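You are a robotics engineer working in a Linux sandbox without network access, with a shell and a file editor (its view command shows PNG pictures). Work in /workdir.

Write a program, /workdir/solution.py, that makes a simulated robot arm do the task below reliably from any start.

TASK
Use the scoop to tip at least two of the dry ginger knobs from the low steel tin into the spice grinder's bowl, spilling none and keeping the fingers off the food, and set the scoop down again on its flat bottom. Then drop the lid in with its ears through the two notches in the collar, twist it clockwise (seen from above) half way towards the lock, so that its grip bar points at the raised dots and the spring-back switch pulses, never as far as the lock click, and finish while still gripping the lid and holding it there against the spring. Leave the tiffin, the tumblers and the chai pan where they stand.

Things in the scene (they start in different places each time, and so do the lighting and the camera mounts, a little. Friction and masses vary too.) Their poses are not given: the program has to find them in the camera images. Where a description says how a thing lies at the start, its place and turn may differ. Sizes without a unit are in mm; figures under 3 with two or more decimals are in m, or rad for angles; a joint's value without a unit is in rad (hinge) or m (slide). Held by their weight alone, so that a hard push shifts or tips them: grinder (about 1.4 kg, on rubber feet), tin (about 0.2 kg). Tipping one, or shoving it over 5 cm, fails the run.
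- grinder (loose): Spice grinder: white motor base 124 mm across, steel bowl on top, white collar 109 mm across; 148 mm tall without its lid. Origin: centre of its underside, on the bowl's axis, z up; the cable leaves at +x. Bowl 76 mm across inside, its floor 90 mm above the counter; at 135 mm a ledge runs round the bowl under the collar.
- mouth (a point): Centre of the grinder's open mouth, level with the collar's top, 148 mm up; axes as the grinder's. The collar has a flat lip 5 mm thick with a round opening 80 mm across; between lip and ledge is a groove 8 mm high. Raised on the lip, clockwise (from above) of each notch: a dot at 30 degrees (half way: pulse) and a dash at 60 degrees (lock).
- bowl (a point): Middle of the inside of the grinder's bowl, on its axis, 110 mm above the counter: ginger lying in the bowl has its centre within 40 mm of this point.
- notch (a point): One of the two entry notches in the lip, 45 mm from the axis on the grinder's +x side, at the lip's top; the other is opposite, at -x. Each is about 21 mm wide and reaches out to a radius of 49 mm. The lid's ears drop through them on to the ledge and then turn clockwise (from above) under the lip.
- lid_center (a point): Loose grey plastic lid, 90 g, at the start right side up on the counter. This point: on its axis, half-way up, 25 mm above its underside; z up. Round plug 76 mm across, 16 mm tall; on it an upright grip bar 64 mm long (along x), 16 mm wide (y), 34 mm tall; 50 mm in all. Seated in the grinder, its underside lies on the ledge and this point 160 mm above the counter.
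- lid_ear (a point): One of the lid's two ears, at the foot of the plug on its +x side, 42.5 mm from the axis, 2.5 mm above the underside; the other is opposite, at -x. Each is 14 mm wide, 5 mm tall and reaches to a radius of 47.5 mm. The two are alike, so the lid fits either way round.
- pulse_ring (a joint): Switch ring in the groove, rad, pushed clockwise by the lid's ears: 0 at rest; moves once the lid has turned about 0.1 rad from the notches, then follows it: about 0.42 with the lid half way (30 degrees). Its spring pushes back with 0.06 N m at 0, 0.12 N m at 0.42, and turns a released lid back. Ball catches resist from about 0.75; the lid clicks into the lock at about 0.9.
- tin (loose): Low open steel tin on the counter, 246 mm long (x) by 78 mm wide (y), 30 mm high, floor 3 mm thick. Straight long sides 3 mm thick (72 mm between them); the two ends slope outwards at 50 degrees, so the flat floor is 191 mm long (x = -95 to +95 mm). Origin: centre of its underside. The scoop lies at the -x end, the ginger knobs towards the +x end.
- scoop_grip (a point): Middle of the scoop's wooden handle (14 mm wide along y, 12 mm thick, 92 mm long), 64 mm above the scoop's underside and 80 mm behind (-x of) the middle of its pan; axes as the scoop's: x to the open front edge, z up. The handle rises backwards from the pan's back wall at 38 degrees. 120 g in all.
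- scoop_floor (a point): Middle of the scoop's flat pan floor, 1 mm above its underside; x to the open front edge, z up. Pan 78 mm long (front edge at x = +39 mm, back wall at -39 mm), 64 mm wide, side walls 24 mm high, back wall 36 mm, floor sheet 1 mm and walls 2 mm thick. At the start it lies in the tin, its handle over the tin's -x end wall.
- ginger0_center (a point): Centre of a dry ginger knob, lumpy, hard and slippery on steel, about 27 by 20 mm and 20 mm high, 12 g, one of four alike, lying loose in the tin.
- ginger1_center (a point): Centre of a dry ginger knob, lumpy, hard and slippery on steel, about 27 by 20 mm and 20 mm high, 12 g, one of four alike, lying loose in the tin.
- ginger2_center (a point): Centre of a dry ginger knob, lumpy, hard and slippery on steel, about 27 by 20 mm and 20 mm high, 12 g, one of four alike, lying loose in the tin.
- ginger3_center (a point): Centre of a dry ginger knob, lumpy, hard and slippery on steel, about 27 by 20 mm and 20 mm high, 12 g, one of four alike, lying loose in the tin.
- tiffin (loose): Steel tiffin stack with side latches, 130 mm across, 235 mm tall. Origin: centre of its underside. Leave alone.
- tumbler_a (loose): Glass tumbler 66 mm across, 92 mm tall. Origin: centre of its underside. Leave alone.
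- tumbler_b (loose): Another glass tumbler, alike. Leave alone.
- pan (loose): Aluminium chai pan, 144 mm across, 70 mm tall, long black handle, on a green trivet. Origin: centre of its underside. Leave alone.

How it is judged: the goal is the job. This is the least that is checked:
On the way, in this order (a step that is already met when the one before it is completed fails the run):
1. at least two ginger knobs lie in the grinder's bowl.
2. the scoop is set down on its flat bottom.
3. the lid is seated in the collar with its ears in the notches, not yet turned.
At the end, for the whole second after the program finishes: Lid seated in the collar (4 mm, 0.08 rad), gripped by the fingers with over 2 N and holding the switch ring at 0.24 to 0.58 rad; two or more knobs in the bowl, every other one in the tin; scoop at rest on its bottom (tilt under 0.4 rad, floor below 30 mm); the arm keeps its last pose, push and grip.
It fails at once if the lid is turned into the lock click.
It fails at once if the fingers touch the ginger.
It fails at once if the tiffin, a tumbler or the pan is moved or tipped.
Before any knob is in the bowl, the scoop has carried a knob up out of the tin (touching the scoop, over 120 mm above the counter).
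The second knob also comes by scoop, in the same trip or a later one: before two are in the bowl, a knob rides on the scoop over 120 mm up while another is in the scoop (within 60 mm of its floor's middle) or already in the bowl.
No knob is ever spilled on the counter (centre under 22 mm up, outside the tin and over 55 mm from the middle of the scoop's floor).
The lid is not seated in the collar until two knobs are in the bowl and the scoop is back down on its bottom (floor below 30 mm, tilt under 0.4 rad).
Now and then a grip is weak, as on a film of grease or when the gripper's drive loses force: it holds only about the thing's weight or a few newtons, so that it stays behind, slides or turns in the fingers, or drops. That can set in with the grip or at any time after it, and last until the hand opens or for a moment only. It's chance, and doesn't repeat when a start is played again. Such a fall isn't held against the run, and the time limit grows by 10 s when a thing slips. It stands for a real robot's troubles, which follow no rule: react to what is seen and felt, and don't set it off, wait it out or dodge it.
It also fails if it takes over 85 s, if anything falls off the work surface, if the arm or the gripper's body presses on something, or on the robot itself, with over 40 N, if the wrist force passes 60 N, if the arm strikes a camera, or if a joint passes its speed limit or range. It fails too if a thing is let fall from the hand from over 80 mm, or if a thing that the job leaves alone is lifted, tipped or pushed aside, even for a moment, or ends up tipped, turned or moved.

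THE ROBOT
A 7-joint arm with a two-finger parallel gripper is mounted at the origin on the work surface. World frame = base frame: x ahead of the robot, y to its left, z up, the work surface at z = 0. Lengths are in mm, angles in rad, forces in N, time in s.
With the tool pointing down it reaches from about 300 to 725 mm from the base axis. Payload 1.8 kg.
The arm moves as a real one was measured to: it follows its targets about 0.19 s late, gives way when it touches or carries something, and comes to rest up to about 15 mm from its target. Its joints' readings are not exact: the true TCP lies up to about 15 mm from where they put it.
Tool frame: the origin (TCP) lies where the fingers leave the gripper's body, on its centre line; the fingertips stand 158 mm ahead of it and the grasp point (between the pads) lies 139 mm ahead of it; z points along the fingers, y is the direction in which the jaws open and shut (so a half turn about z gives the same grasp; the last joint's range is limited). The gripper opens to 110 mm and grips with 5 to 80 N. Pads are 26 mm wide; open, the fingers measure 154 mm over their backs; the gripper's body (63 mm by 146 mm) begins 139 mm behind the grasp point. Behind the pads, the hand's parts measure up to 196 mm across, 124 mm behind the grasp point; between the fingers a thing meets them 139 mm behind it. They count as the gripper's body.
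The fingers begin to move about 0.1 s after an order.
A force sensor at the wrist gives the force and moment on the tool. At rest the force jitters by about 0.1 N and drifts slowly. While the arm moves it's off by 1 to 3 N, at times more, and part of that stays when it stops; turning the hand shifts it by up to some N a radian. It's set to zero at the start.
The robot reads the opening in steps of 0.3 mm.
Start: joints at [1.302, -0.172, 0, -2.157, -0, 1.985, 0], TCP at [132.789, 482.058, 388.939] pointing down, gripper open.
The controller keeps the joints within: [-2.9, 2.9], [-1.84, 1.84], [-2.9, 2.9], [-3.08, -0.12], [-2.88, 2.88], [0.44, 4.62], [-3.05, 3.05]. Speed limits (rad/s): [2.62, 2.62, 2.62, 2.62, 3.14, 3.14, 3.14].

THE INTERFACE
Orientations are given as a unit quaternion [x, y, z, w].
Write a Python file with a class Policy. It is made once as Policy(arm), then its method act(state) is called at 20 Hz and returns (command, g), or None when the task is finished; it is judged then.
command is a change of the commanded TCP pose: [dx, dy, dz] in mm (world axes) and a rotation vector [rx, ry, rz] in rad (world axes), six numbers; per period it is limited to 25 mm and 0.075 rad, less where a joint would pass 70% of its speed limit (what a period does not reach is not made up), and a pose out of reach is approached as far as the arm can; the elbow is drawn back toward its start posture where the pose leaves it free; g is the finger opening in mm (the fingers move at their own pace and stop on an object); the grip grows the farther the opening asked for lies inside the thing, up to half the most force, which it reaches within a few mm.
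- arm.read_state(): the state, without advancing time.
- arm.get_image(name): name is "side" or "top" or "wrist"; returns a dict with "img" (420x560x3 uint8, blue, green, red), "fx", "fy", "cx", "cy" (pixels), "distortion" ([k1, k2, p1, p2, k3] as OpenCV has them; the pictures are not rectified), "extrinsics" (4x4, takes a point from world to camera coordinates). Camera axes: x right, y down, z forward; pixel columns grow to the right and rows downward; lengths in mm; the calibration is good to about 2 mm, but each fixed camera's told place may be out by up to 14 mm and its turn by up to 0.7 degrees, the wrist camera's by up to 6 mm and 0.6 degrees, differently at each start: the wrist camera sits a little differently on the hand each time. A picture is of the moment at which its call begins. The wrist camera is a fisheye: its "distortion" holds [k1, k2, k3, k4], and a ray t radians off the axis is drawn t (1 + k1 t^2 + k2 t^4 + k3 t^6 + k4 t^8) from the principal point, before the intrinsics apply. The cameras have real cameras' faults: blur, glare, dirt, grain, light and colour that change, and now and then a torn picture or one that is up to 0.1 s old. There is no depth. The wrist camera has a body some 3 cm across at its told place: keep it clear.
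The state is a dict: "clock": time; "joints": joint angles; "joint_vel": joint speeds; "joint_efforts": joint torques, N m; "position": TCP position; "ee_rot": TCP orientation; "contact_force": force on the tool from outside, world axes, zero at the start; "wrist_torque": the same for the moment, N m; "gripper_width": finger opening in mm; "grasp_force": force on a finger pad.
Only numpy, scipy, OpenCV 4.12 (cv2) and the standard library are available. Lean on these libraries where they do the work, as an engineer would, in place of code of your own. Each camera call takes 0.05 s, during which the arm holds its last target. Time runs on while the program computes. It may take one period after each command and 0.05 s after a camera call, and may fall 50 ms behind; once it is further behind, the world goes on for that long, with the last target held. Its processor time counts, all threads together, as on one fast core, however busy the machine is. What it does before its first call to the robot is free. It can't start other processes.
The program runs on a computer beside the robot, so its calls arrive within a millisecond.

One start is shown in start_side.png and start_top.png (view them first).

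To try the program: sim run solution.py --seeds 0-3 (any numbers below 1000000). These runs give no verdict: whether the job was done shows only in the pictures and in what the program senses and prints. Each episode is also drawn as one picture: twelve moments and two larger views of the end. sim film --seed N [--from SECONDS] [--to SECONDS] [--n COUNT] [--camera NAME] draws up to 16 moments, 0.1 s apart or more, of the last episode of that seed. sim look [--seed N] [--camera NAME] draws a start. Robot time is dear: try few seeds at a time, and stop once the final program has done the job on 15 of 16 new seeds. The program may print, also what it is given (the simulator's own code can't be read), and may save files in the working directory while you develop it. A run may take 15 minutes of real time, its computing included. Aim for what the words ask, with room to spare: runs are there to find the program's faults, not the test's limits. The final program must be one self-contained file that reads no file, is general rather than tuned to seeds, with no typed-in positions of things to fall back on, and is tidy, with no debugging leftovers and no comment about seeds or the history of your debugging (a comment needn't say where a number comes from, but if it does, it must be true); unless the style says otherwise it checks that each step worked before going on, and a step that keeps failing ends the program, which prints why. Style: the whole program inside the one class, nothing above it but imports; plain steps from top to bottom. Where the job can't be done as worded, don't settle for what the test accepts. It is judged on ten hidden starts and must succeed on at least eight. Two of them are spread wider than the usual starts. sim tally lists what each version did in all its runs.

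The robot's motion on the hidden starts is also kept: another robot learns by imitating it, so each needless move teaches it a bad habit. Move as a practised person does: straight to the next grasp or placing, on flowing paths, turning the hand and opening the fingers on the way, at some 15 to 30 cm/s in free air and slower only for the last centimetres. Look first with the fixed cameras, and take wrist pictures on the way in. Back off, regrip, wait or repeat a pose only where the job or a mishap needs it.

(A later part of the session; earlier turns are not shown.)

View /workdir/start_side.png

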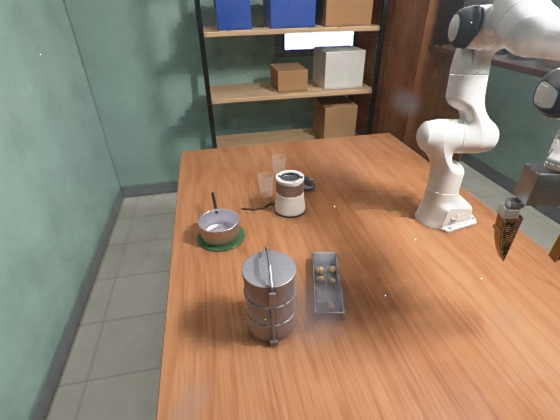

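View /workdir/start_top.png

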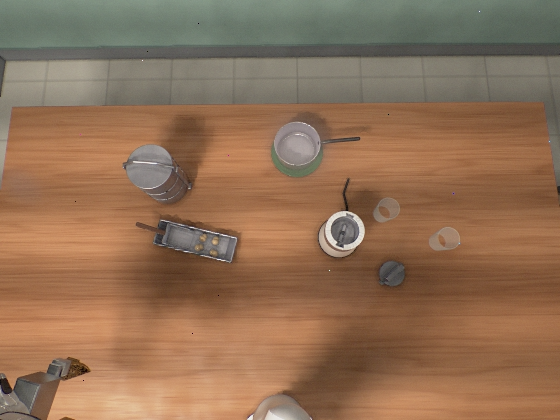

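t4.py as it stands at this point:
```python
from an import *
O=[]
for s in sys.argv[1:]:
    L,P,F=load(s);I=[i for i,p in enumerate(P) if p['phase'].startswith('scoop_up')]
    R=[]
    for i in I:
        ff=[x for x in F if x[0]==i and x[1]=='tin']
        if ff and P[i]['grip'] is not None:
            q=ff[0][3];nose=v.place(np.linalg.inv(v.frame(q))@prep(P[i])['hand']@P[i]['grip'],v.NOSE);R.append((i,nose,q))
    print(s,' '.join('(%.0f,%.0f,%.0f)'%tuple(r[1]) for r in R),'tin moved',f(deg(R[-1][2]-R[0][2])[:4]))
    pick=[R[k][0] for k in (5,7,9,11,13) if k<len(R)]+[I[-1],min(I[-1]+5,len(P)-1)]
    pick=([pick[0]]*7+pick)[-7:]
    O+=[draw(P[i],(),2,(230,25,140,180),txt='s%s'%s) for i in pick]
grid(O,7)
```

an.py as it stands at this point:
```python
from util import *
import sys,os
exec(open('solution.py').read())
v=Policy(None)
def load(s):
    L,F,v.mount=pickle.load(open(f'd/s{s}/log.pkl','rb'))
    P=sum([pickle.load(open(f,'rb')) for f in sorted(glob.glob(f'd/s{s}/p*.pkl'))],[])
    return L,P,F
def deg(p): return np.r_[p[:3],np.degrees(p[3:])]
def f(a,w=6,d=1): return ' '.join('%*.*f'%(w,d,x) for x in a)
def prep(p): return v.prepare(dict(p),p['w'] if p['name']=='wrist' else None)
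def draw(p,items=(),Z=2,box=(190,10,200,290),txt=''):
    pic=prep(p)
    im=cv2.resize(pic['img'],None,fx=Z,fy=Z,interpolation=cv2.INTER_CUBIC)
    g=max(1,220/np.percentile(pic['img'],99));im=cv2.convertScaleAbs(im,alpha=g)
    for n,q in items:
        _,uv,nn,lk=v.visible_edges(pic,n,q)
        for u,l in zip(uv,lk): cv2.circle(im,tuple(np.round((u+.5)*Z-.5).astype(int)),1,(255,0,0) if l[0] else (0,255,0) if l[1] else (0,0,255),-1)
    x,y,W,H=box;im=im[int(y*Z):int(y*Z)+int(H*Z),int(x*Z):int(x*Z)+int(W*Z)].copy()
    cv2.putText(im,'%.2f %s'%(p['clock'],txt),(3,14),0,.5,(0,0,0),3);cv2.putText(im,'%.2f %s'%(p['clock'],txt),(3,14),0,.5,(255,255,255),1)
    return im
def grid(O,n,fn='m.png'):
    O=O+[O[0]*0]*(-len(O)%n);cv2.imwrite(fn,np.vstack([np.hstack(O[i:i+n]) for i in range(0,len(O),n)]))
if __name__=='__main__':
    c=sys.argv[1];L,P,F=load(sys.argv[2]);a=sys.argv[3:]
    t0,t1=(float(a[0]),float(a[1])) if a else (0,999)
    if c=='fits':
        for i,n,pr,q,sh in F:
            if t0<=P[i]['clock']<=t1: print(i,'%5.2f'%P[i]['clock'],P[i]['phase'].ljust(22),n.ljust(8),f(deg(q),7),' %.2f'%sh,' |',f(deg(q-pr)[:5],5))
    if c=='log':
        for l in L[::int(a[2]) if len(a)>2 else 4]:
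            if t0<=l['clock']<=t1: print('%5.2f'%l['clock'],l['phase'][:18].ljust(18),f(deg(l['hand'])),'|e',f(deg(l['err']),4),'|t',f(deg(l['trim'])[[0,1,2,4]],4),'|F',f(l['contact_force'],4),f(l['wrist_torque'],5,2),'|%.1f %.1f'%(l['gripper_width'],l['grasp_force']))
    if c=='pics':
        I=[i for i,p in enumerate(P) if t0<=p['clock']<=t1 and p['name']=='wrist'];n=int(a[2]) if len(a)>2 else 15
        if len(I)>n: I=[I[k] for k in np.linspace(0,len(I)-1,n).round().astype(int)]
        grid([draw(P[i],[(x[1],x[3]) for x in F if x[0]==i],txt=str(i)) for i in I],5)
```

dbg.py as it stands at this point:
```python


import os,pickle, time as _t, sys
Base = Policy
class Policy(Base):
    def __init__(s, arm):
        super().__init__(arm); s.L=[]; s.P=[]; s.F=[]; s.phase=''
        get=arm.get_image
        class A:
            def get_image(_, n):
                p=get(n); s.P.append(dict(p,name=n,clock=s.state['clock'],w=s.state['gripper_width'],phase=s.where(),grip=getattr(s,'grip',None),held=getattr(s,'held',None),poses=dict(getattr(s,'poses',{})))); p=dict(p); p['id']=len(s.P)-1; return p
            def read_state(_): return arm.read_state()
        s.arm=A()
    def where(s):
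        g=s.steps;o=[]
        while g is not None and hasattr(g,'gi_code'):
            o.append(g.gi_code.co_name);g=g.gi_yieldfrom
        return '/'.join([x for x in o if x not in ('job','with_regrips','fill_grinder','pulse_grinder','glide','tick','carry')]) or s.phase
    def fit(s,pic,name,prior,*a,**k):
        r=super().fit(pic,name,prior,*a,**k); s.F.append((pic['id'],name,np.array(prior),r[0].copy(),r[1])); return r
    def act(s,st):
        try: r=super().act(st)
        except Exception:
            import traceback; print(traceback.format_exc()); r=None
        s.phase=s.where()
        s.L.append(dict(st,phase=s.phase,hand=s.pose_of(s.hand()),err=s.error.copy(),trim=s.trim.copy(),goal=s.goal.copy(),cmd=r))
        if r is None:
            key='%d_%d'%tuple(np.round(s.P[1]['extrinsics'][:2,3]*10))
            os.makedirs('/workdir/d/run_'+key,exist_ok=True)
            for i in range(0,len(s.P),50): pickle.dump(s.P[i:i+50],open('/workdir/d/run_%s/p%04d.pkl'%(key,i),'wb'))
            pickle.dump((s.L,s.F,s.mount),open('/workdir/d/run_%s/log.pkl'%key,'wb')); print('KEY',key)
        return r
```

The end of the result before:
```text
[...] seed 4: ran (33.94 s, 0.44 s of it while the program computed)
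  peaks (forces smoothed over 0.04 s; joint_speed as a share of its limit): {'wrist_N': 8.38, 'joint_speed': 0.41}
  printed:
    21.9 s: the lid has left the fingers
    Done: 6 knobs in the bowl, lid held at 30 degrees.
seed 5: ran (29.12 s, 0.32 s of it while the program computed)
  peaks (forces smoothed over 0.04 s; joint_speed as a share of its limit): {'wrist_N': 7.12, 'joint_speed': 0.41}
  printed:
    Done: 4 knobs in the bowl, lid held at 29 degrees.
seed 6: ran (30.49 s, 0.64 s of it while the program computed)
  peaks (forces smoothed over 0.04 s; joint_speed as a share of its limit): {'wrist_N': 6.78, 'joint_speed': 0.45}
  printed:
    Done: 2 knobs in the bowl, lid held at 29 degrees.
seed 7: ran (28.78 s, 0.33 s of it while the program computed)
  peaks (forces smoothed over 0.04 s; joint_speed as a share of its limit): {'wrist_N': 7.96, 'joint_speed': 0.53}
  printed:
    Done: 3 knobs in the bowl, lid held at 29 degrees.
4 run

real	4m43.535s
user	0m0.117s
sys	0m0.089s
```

```bash
cd /workdir; grep drawn out.txt; python3 t4.py 4 5 6 7; cp m.png m1.png
cat > t6.py <<'E'
from an import *
O=[]
for s in sys.argv[1:]:
    L,P,F=load(s);I=[i for i,p in enumerate(P) if p['phase'].startswith('pour')]
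    I=I[-16:];pick=[I[k] for k in np.linspace(0,len(I)-1,6).round().astype(int)]+[I[-1]+1]
    O+=[draw(P[i],[(x[1],x[3]) for x in F if x[0]==i],1.6,(212,0,175,215),txt='s%s'%s) for i in pick]
grid(O,7)
E
python3 t6.py 4 5 6 7; cp m.png m2.png
cat > t7.py <<'E'
from an import *
O=[]
for s in sys.argv[1:]:
    L,P,F=load(s);I=[i for i,p in enumerate(P) if p['phase'].startswith('seat_lid')]
    pick=[I[k] for k in (0,-7,-4,-2,-1)]+[len(P)-1]
    O+=[draw(P[i],[(x[1],x[3]) for x in F if x[0]==i],1.8,(215,105,180,190),txt='s%s '%s+' '.join('%.2f'%x[4] for x in F if x[0]==i)) for i in pick]
grid(O,6)
E
python3 t7.py 4 5 6 7; python3 an.py log 5 0 40 5
```

View /workdir/m1.png

View /workdir/m2.png

View /workdir/m.png

```text
seed 4 drawn, picture: /workdir/pics/film_25_4.png
seed 5 drawn, picture: /workdir/pics/film_25_5.png
seed 6 drawn, picture: /workdir/pics/film_25_6.png
seed 7 drawn, picture: /workdir/pics/film_25_7.png
 0.00 grip_scoop/reach    132.8  482.1  249.8   74.6    0.0    0.0 |e  0.0 -0.0  0.0  0.0  0.0  0.0 |t  0.0 -0.0  0.0  0.0 |F  0.0  0.0  0.0 -0.00  0.00  0.00 |110.4 0.0
 0.72 grip_scoop/reach    133.7  481.8  249.8   74.1    0.0    0.0 |e  0.7 -0.3 -0.4 -0.2 -0.1 -0.0 |t  0.3 -0.1 -0.1 -0.0 |F -0.5 -0.2 -0.1  0.02  0.04  0.01 |65.0 0.0
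 0.97 grip_scoop/reach    144.3  478.2  248.1   69.9    0.1    0.1 |e -0.2  0.2 -1.0 -0.2 -0.5 -0.1 |t  0.5 -0.1 -0.7 -0.2 |F -1.0  0.6  0.7 -0.00  0.03  0.01 |44.1 0.0
 1.22 grip_scoop/reach    164.1  473.9  241.5   61.8   -0.6    0.0 |e -1.4 -1.7  1.1 -0.4 -0.5 -0.0 |t -0.1 -0.7 -0.6 -0.5 |F -1.1  0.6  0.7  0.00  0.02  0.01 |44.1 0.0
 1.47 grip_scoop/reach    190.7  464.8  233.7   50.0   -1.6   -0.3 |e -1.2 -1.5  2.5 -0.4 -0.4  0.3 |t -1.0 -1.9  0.8 -0.8 |F  0.6  0.3 -0.2 -0.01  0.06  0.01 |44.1 0.0
 1.72 grip_scoop/reach    223.8  451.5  226.6   35.1   -3.1   -0.4 |e -0.5  0.6  1.7 -0.4 -0.2  0.4 |t -1.4 -2.0  2.2 -1.0 |F  0.4 -0.3  0.6 -0.03  0.10 -0.00 |44.1 0.0
 1.97 grip_scoop/reach    261.6  436.4  222.3   17.8   -5.0   -0.1 |e  0.8  2.8 -3.4 -0.4  0.3  0.1 |t -1.4 -0.9  1.5 -0.9 |F  0.3 -0.9  1.1 -0.03  0.15 -0.01 |44.1 0.0
 2.22 grip_scoop/reach    300.8  418.5  211.7   -1.1   -6.6    0.1 |e  4.4  6.6 -2.9 -0.3  0.4 -0.1 |t  0.3  2.1 -1.2 -0.7 |F  0.9 -0.2  0.1  0.01  0.20 -0.02 |44.1 0.0
 2.47 grip_scoop/reach    344.3  405.1  197.1  -20.7   -8.0    0.3 |e  5.1  5.4  1.1 -0.3  0.1 -0.3 |t  3.8  5.8 -1.2 -0.6 |F -0.3 -1.5  0.3  0.12  0.22 -0.03 |44.1 0.0
 2.72 grip_scoop/reach    390.5  393.8  185.9  -40.1   -9.3    0.3 |e  2.7  2.2  2.0 -0.1 -0.2 -0.3 |t  6.0  7.7  0.0 -0.6 |F  1.1 -0.1  0.4  0.23  0.16 -0.03 |44.1 0.0
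 2.97 grip_scoop/reach    433.6  380.5  177.9  -58.4  -11.0   -0.0 |e  0.8  1.9  0.2 -0.0 -0.0  0.0 |t  7.1  8.8  0.6 -0.7 |F  2.3 -1.8  0.8  0.36  0.06 -0.04 |44.1 0.0
 3.22 grip_scoop/reach    471.1  368.0  168.9  -75.0  -12.7    0.0 |e -0.1  2.2  0.4  0.4  0.3 -0.0 |t  6.8 10.4  0.6 -0.5 |F  2.2 -1.4  1.2  0.45 -0.08 -0.04 |44.1 0.0
 3.57 grip_scoop/reach    509.6  357.4  159.7  -92.0  -13.9   -0.1 |e  1.3 -0.8  1.4  0.2  0.2  0.1 |t  7.8 10.5  1.9 -0.3 |F  1.7 -1.4  0.1  0.50 -0.28 -0.02 |44.1 0.0
 3.92 grip_scoop/reach    542.5  344.3  159.2 -104.1  -14.9   -0.0 |e -1.4 -0.8 -0.1  0.5  0.1  0.0 |t  7.7  9.7  2.3 -0.2 |F  1.3 -1.6 -0.6  0.45 -0.37 -0.03 |44.1 0.0
 4.22 grip_scoop/reach    556.0  339.5  148.9 -108.5  -15.2    0.1 |e -5.0 -1.4 -2.3  0.7  0.2 -0.1 |t  4.7  8.6  1.3 -0.1 |F  2.2 -1.7  1.3  0.40 -0.50 -0.00 |44.1 0.0
 4.57 grip_scoop/reach    551.4  346.2  109.5 -107.2  -15.2   -0.3 |e -2.6 -7.5 -0.3  0.5  0.2  0.4 |t  1.5  5.0 -1.1  0.2 |F  0.8 -0.7 -0.2  0.52 -0.39 -0.05 |44.1 0.0
 4.82 grip_scoop/reach/s  546.4  344.1   77.9 -106.6  -15.0   -0.5 |e  1.4 -5.1  4.6  0.2  0.0  0.5 |t  1.4  1.4  0.3  0.3 |F  0.4 -0.9 -1.7  0.50 -0.39 -0.04 |44.1 0.0
 5.07 grip_scoop/reach/s  545.7  340.6   66.8 -106.5  -15.0   -0.4 |e  1.8 -1.6  3.7  0.0  0.0  0.4 |t  2.8 -0.3  3.1  0.3 |F  0.6 -1.0  0.0  0.49 -0.37 -0.03 |44.1 0.0
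 5.32 grip_scoop/close_o  547.9  339.8   66.7 -106.4  -14.9   -0.1 |e -0.4 -0.8  3.1 -0.1 -0.0  0.2 |t  2.9 -1.0  5.0  0.3 |F  0.9 -1.2  0.3  0.48 -0.38 -0.04 |44.1 0.0
Traceback (most recent call last):
  File "/workdir/t4.py", line 4, in <module>
    L,P,F=load(s);I=[i for i,p in enumerate(P) if p['phase'].startswith('scoop_up')]
                                                  ^^^^^^^^^^^^^^^^^^^^^
AttributeError: 'numpy.ndarray' object has no attribute 'startswith'
Traceback (most recent call last):
  File "/workdir/t6.py", line 4, in <module>
    L,P,F=load(s);I=[i for i,p in enumerate(P) if p['phase'].startswith('pour')]
                                                  ^^^^^^^^^^^^^^^^^^^^^
AttributeError: 'numpy.ndarray' object has no attribute 'startswith'
Traceback (most recent call last):
  File "/workdir/t7.py", line 4, in <module>
    L,P,F=load(s);I=[i for i,p in enumerate(P) if p['phase'].startswith('seat_lid')]
                                                  ^^^^^^^^^^^^^^^^^^^^^
AttributeError: 'numpy.ndarray' object has no attribute 'startswith'
Traceback (most recent call last):
  File "/workdir/an.py", line 32, in <module>
    if t0<=l['clock']<=t1: print('%5.2f'%l['clock'],l['phase'][:18].ljust(18),f(deg(l['hand'])),'|e',f(deg(l['err']),4),'|t',f(deg(l['trim'])[[0,1,2,4]],4),'|F',f(l['contact_force'],4),f(l['wrist_torque'],5,2),'|%.1f %.1f'%(l['gripper_width'],l['grasp_force']))
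                                                    ^^^^^^^^^^^^^^^^^^^^^
AttributeError: 'numpy.ndarray' object has no attribute 'ljust'
```

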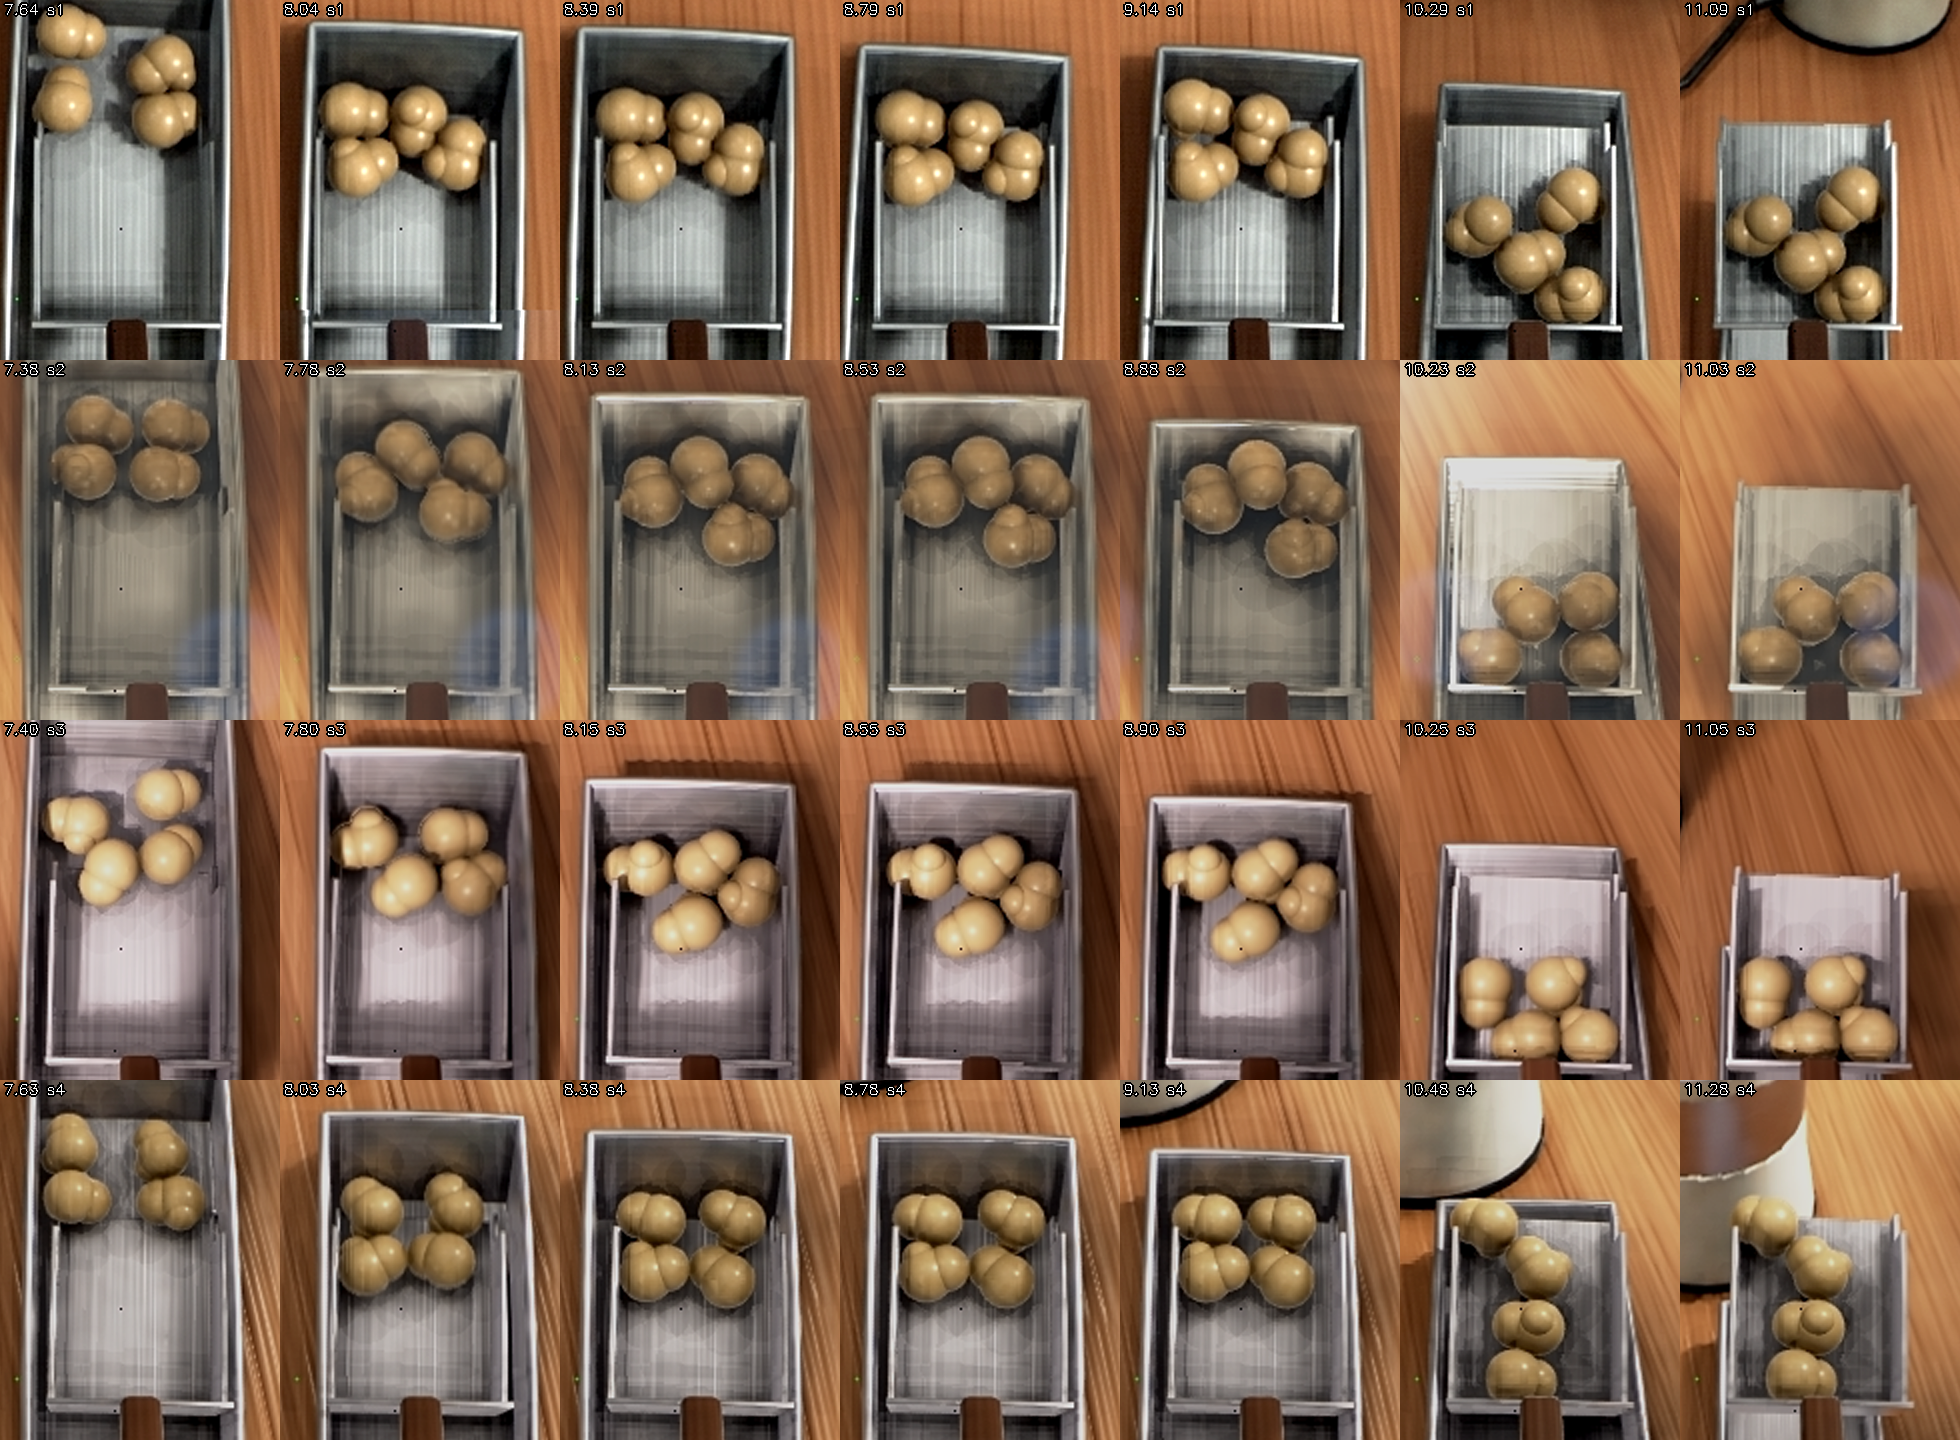

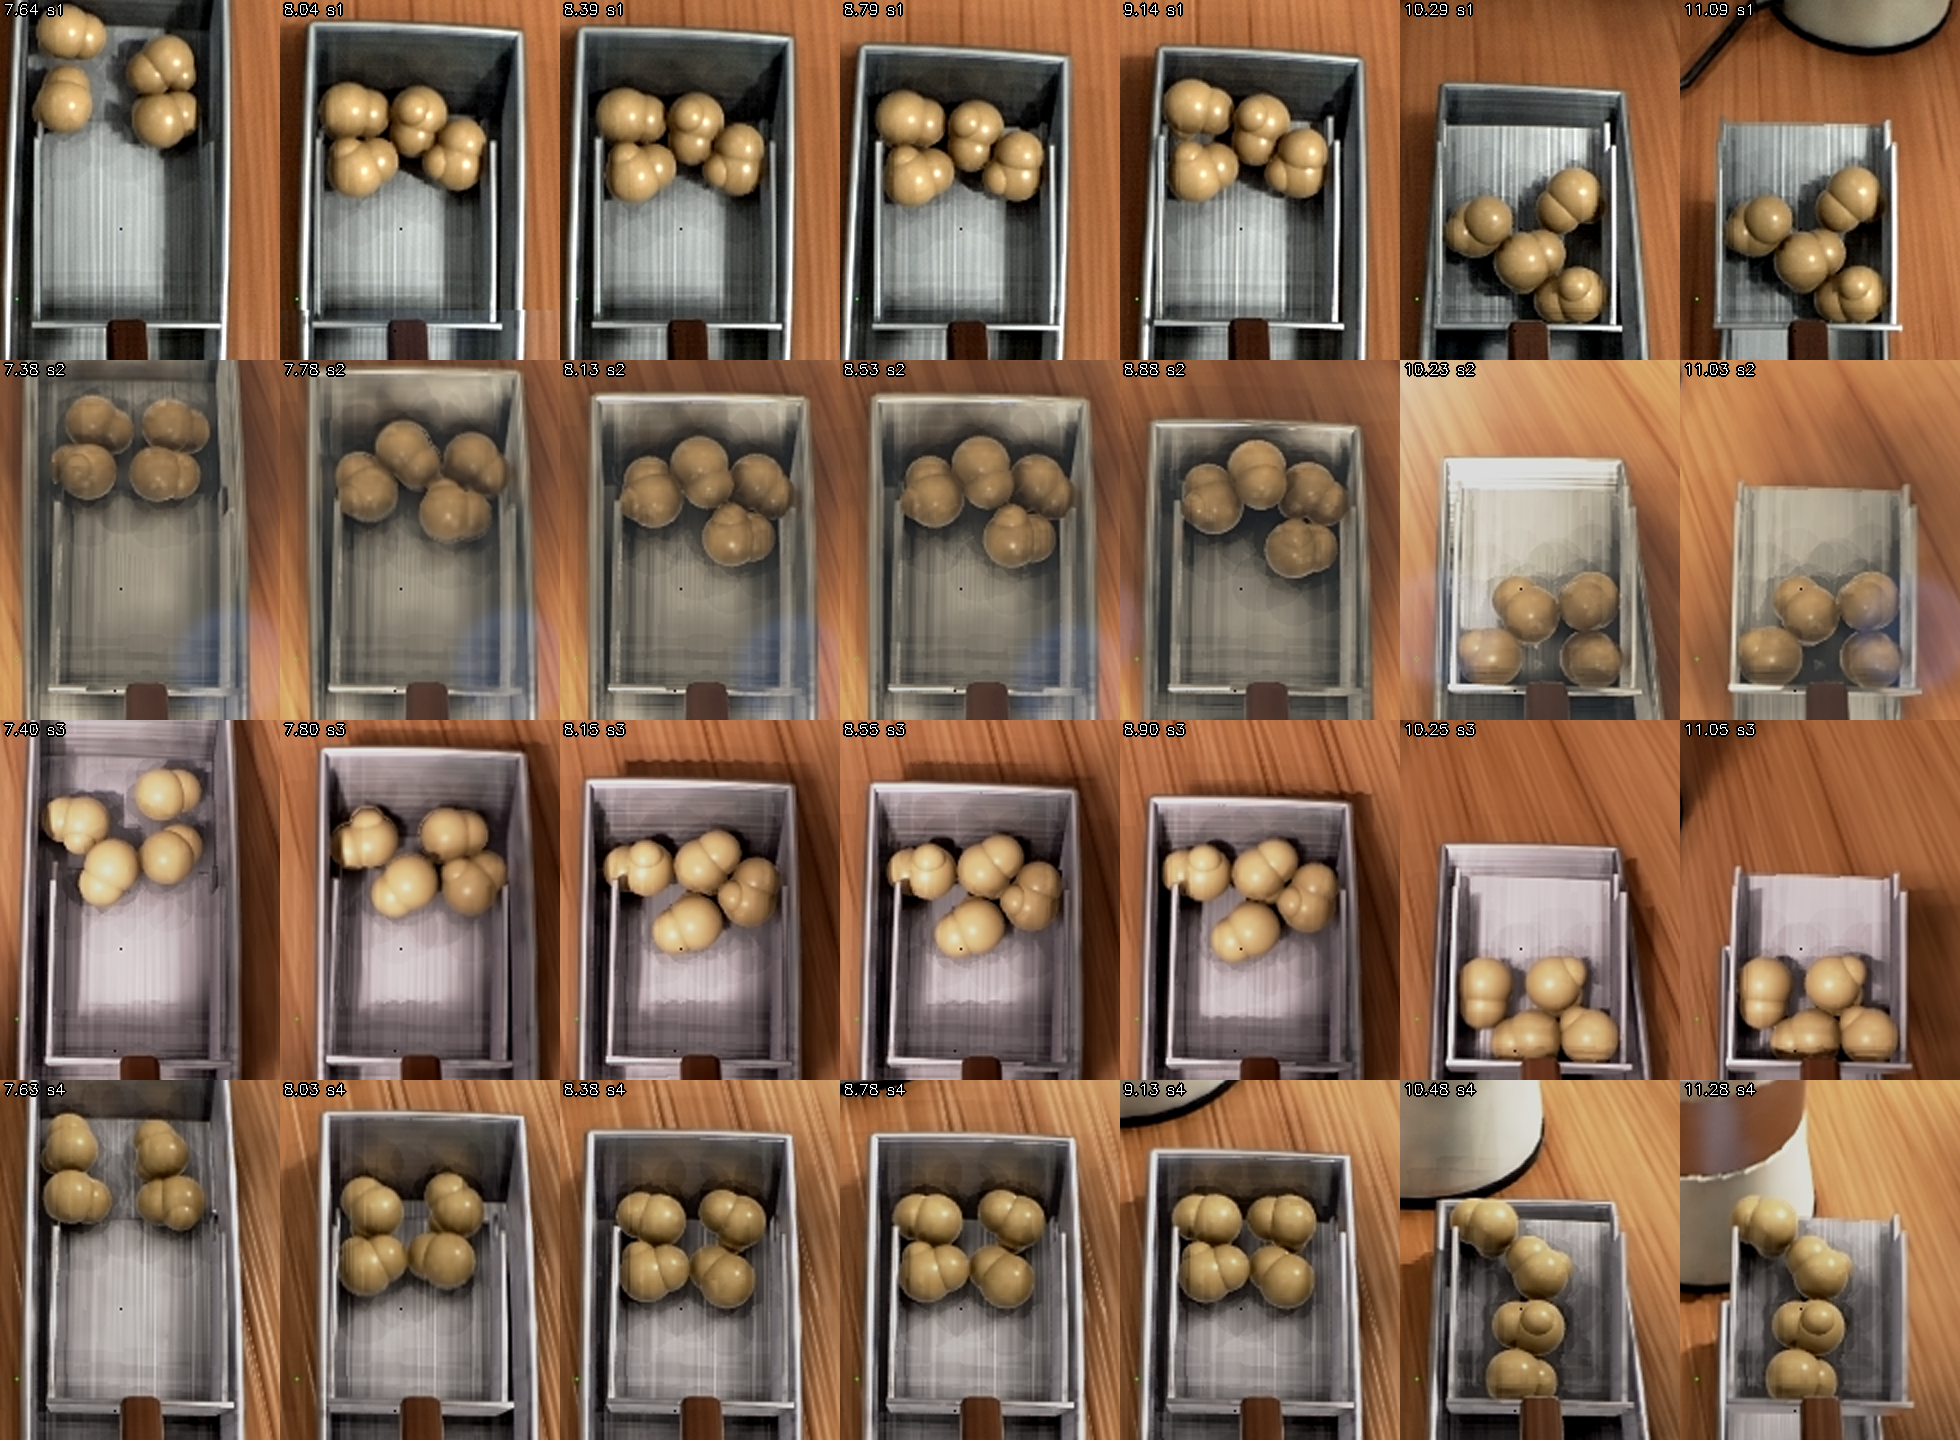

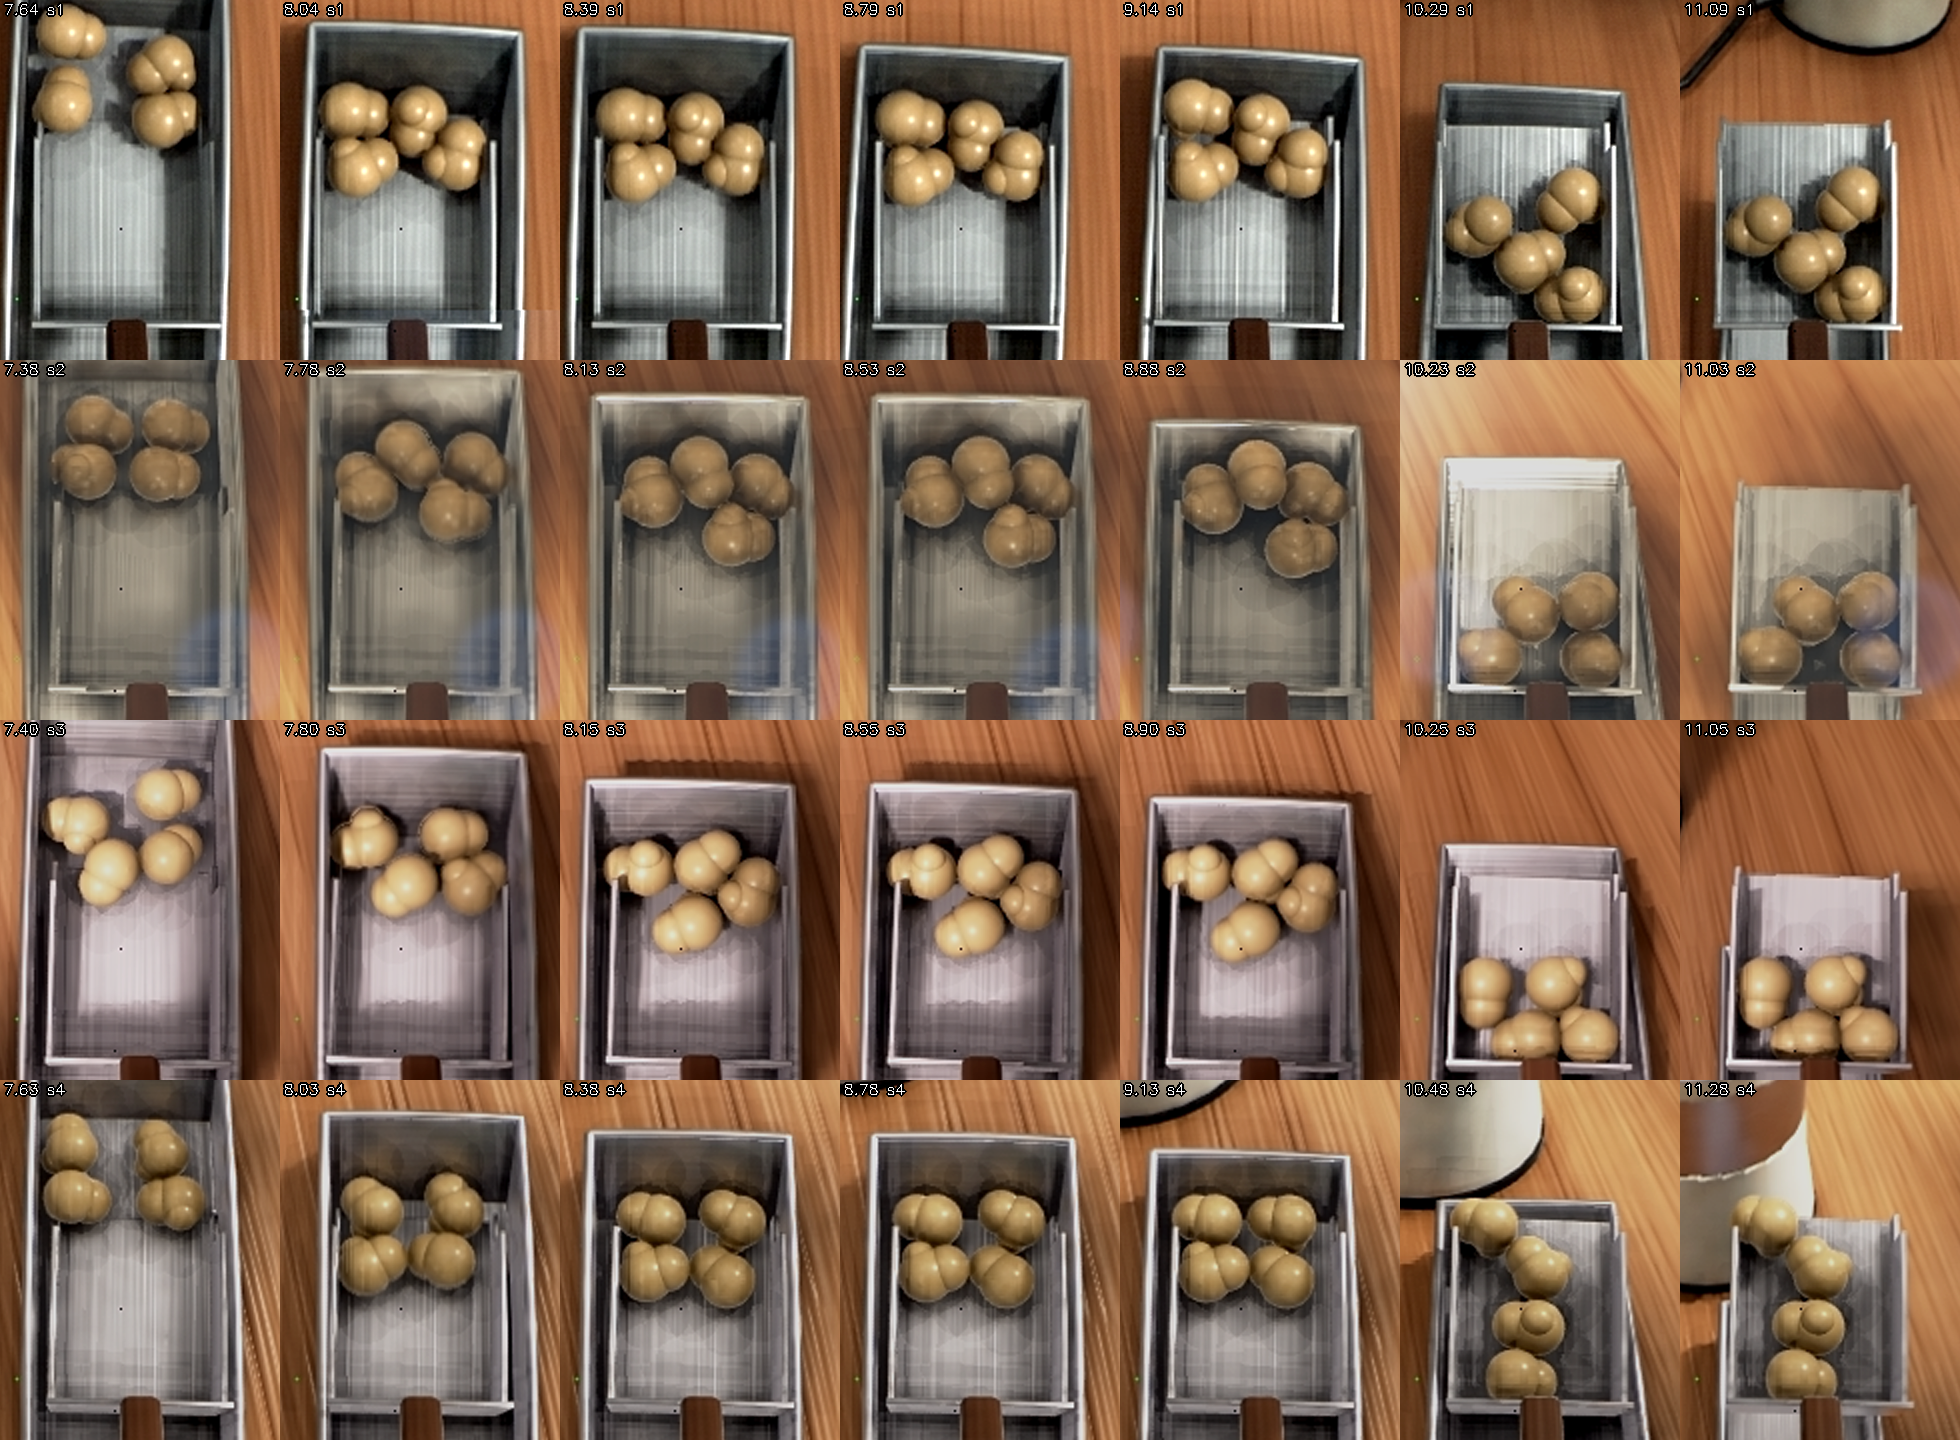

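```bash
cd /workdir; sed -i 's/s\.where()/s.stack()/g;s/def where(s)/def stack(s)/' dbg.py
python3 - <<'E'
s=open('an.py').read()
s=s.replace("    return L,P,F","""    for x in L+P:
        if not isinstance(x['phase'],str): x['phase']='?'
    if any(p['phase']=='?' for p in P):
        st=0
        for p in P:
            if p['held']=='lid': p['phase']='seat_lid'
            elif p['held']=='scoop':
                h=v.pose_of(prep(p)['hand']@p['grip'])
                if st==0 and h[2]>100: st=1
                if st==1 and h[4]>.65: st=2
                if st==2 and h[4]<.6: st=3
                p['phase']=['scoop_up','pour','pour','set'][st]
    return L,P,F""")
open('an.py','w').write(s)
E
python3 t4.py 4 5 6 7 && cp m.png m1.png && python3 t6.py 4 5 6 7 && cp m.png m2.png && python3 t7.py 4 5 6 7; python3 an.py log 5 5 40 5
```

```text
Traceback (most recent call last):
  File "/workdir/t4.py", line 4, in <module>
    L,P,F=load(s);I=[i for i,p in enumerate(P) if p['phase'].startswith('scoop_up')]
          ~~~~^^^
  File "/workdir/an.py", line 15, in load
    h=v.pose_of(prep(p)['hand']@p['grip'])
                ~~~~~~~~~~~~~~~^~~~~~~~~~
ValueError: matmul: Input operand 1 does not have enough dimensions (has 0, gufunc core with signature (n?,k),(k,m?)->(n?,m?) requires 1)
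Traceback (most recent call last):
  File "/workdir/an.py", line 37, in <module>
    c=sys.argv[1];L,P,F=load(sys.argv[2]);a=sys.argv[3:]
                        ~~~~^^^^^^^^^^^^^
  File "/workdir/an.py", line 15, in load
    h=v.pose_of(prep(p)['hand']@p['grip'])
                ~~~~~~~~~~~~~~~^~~~~~~~~~
ValueError: matmul: Input operand 1 does not have enough dimensions (has 0, gufunc core with signature (n?,k),(k,m?)->(n?,m?) requires 1)
```

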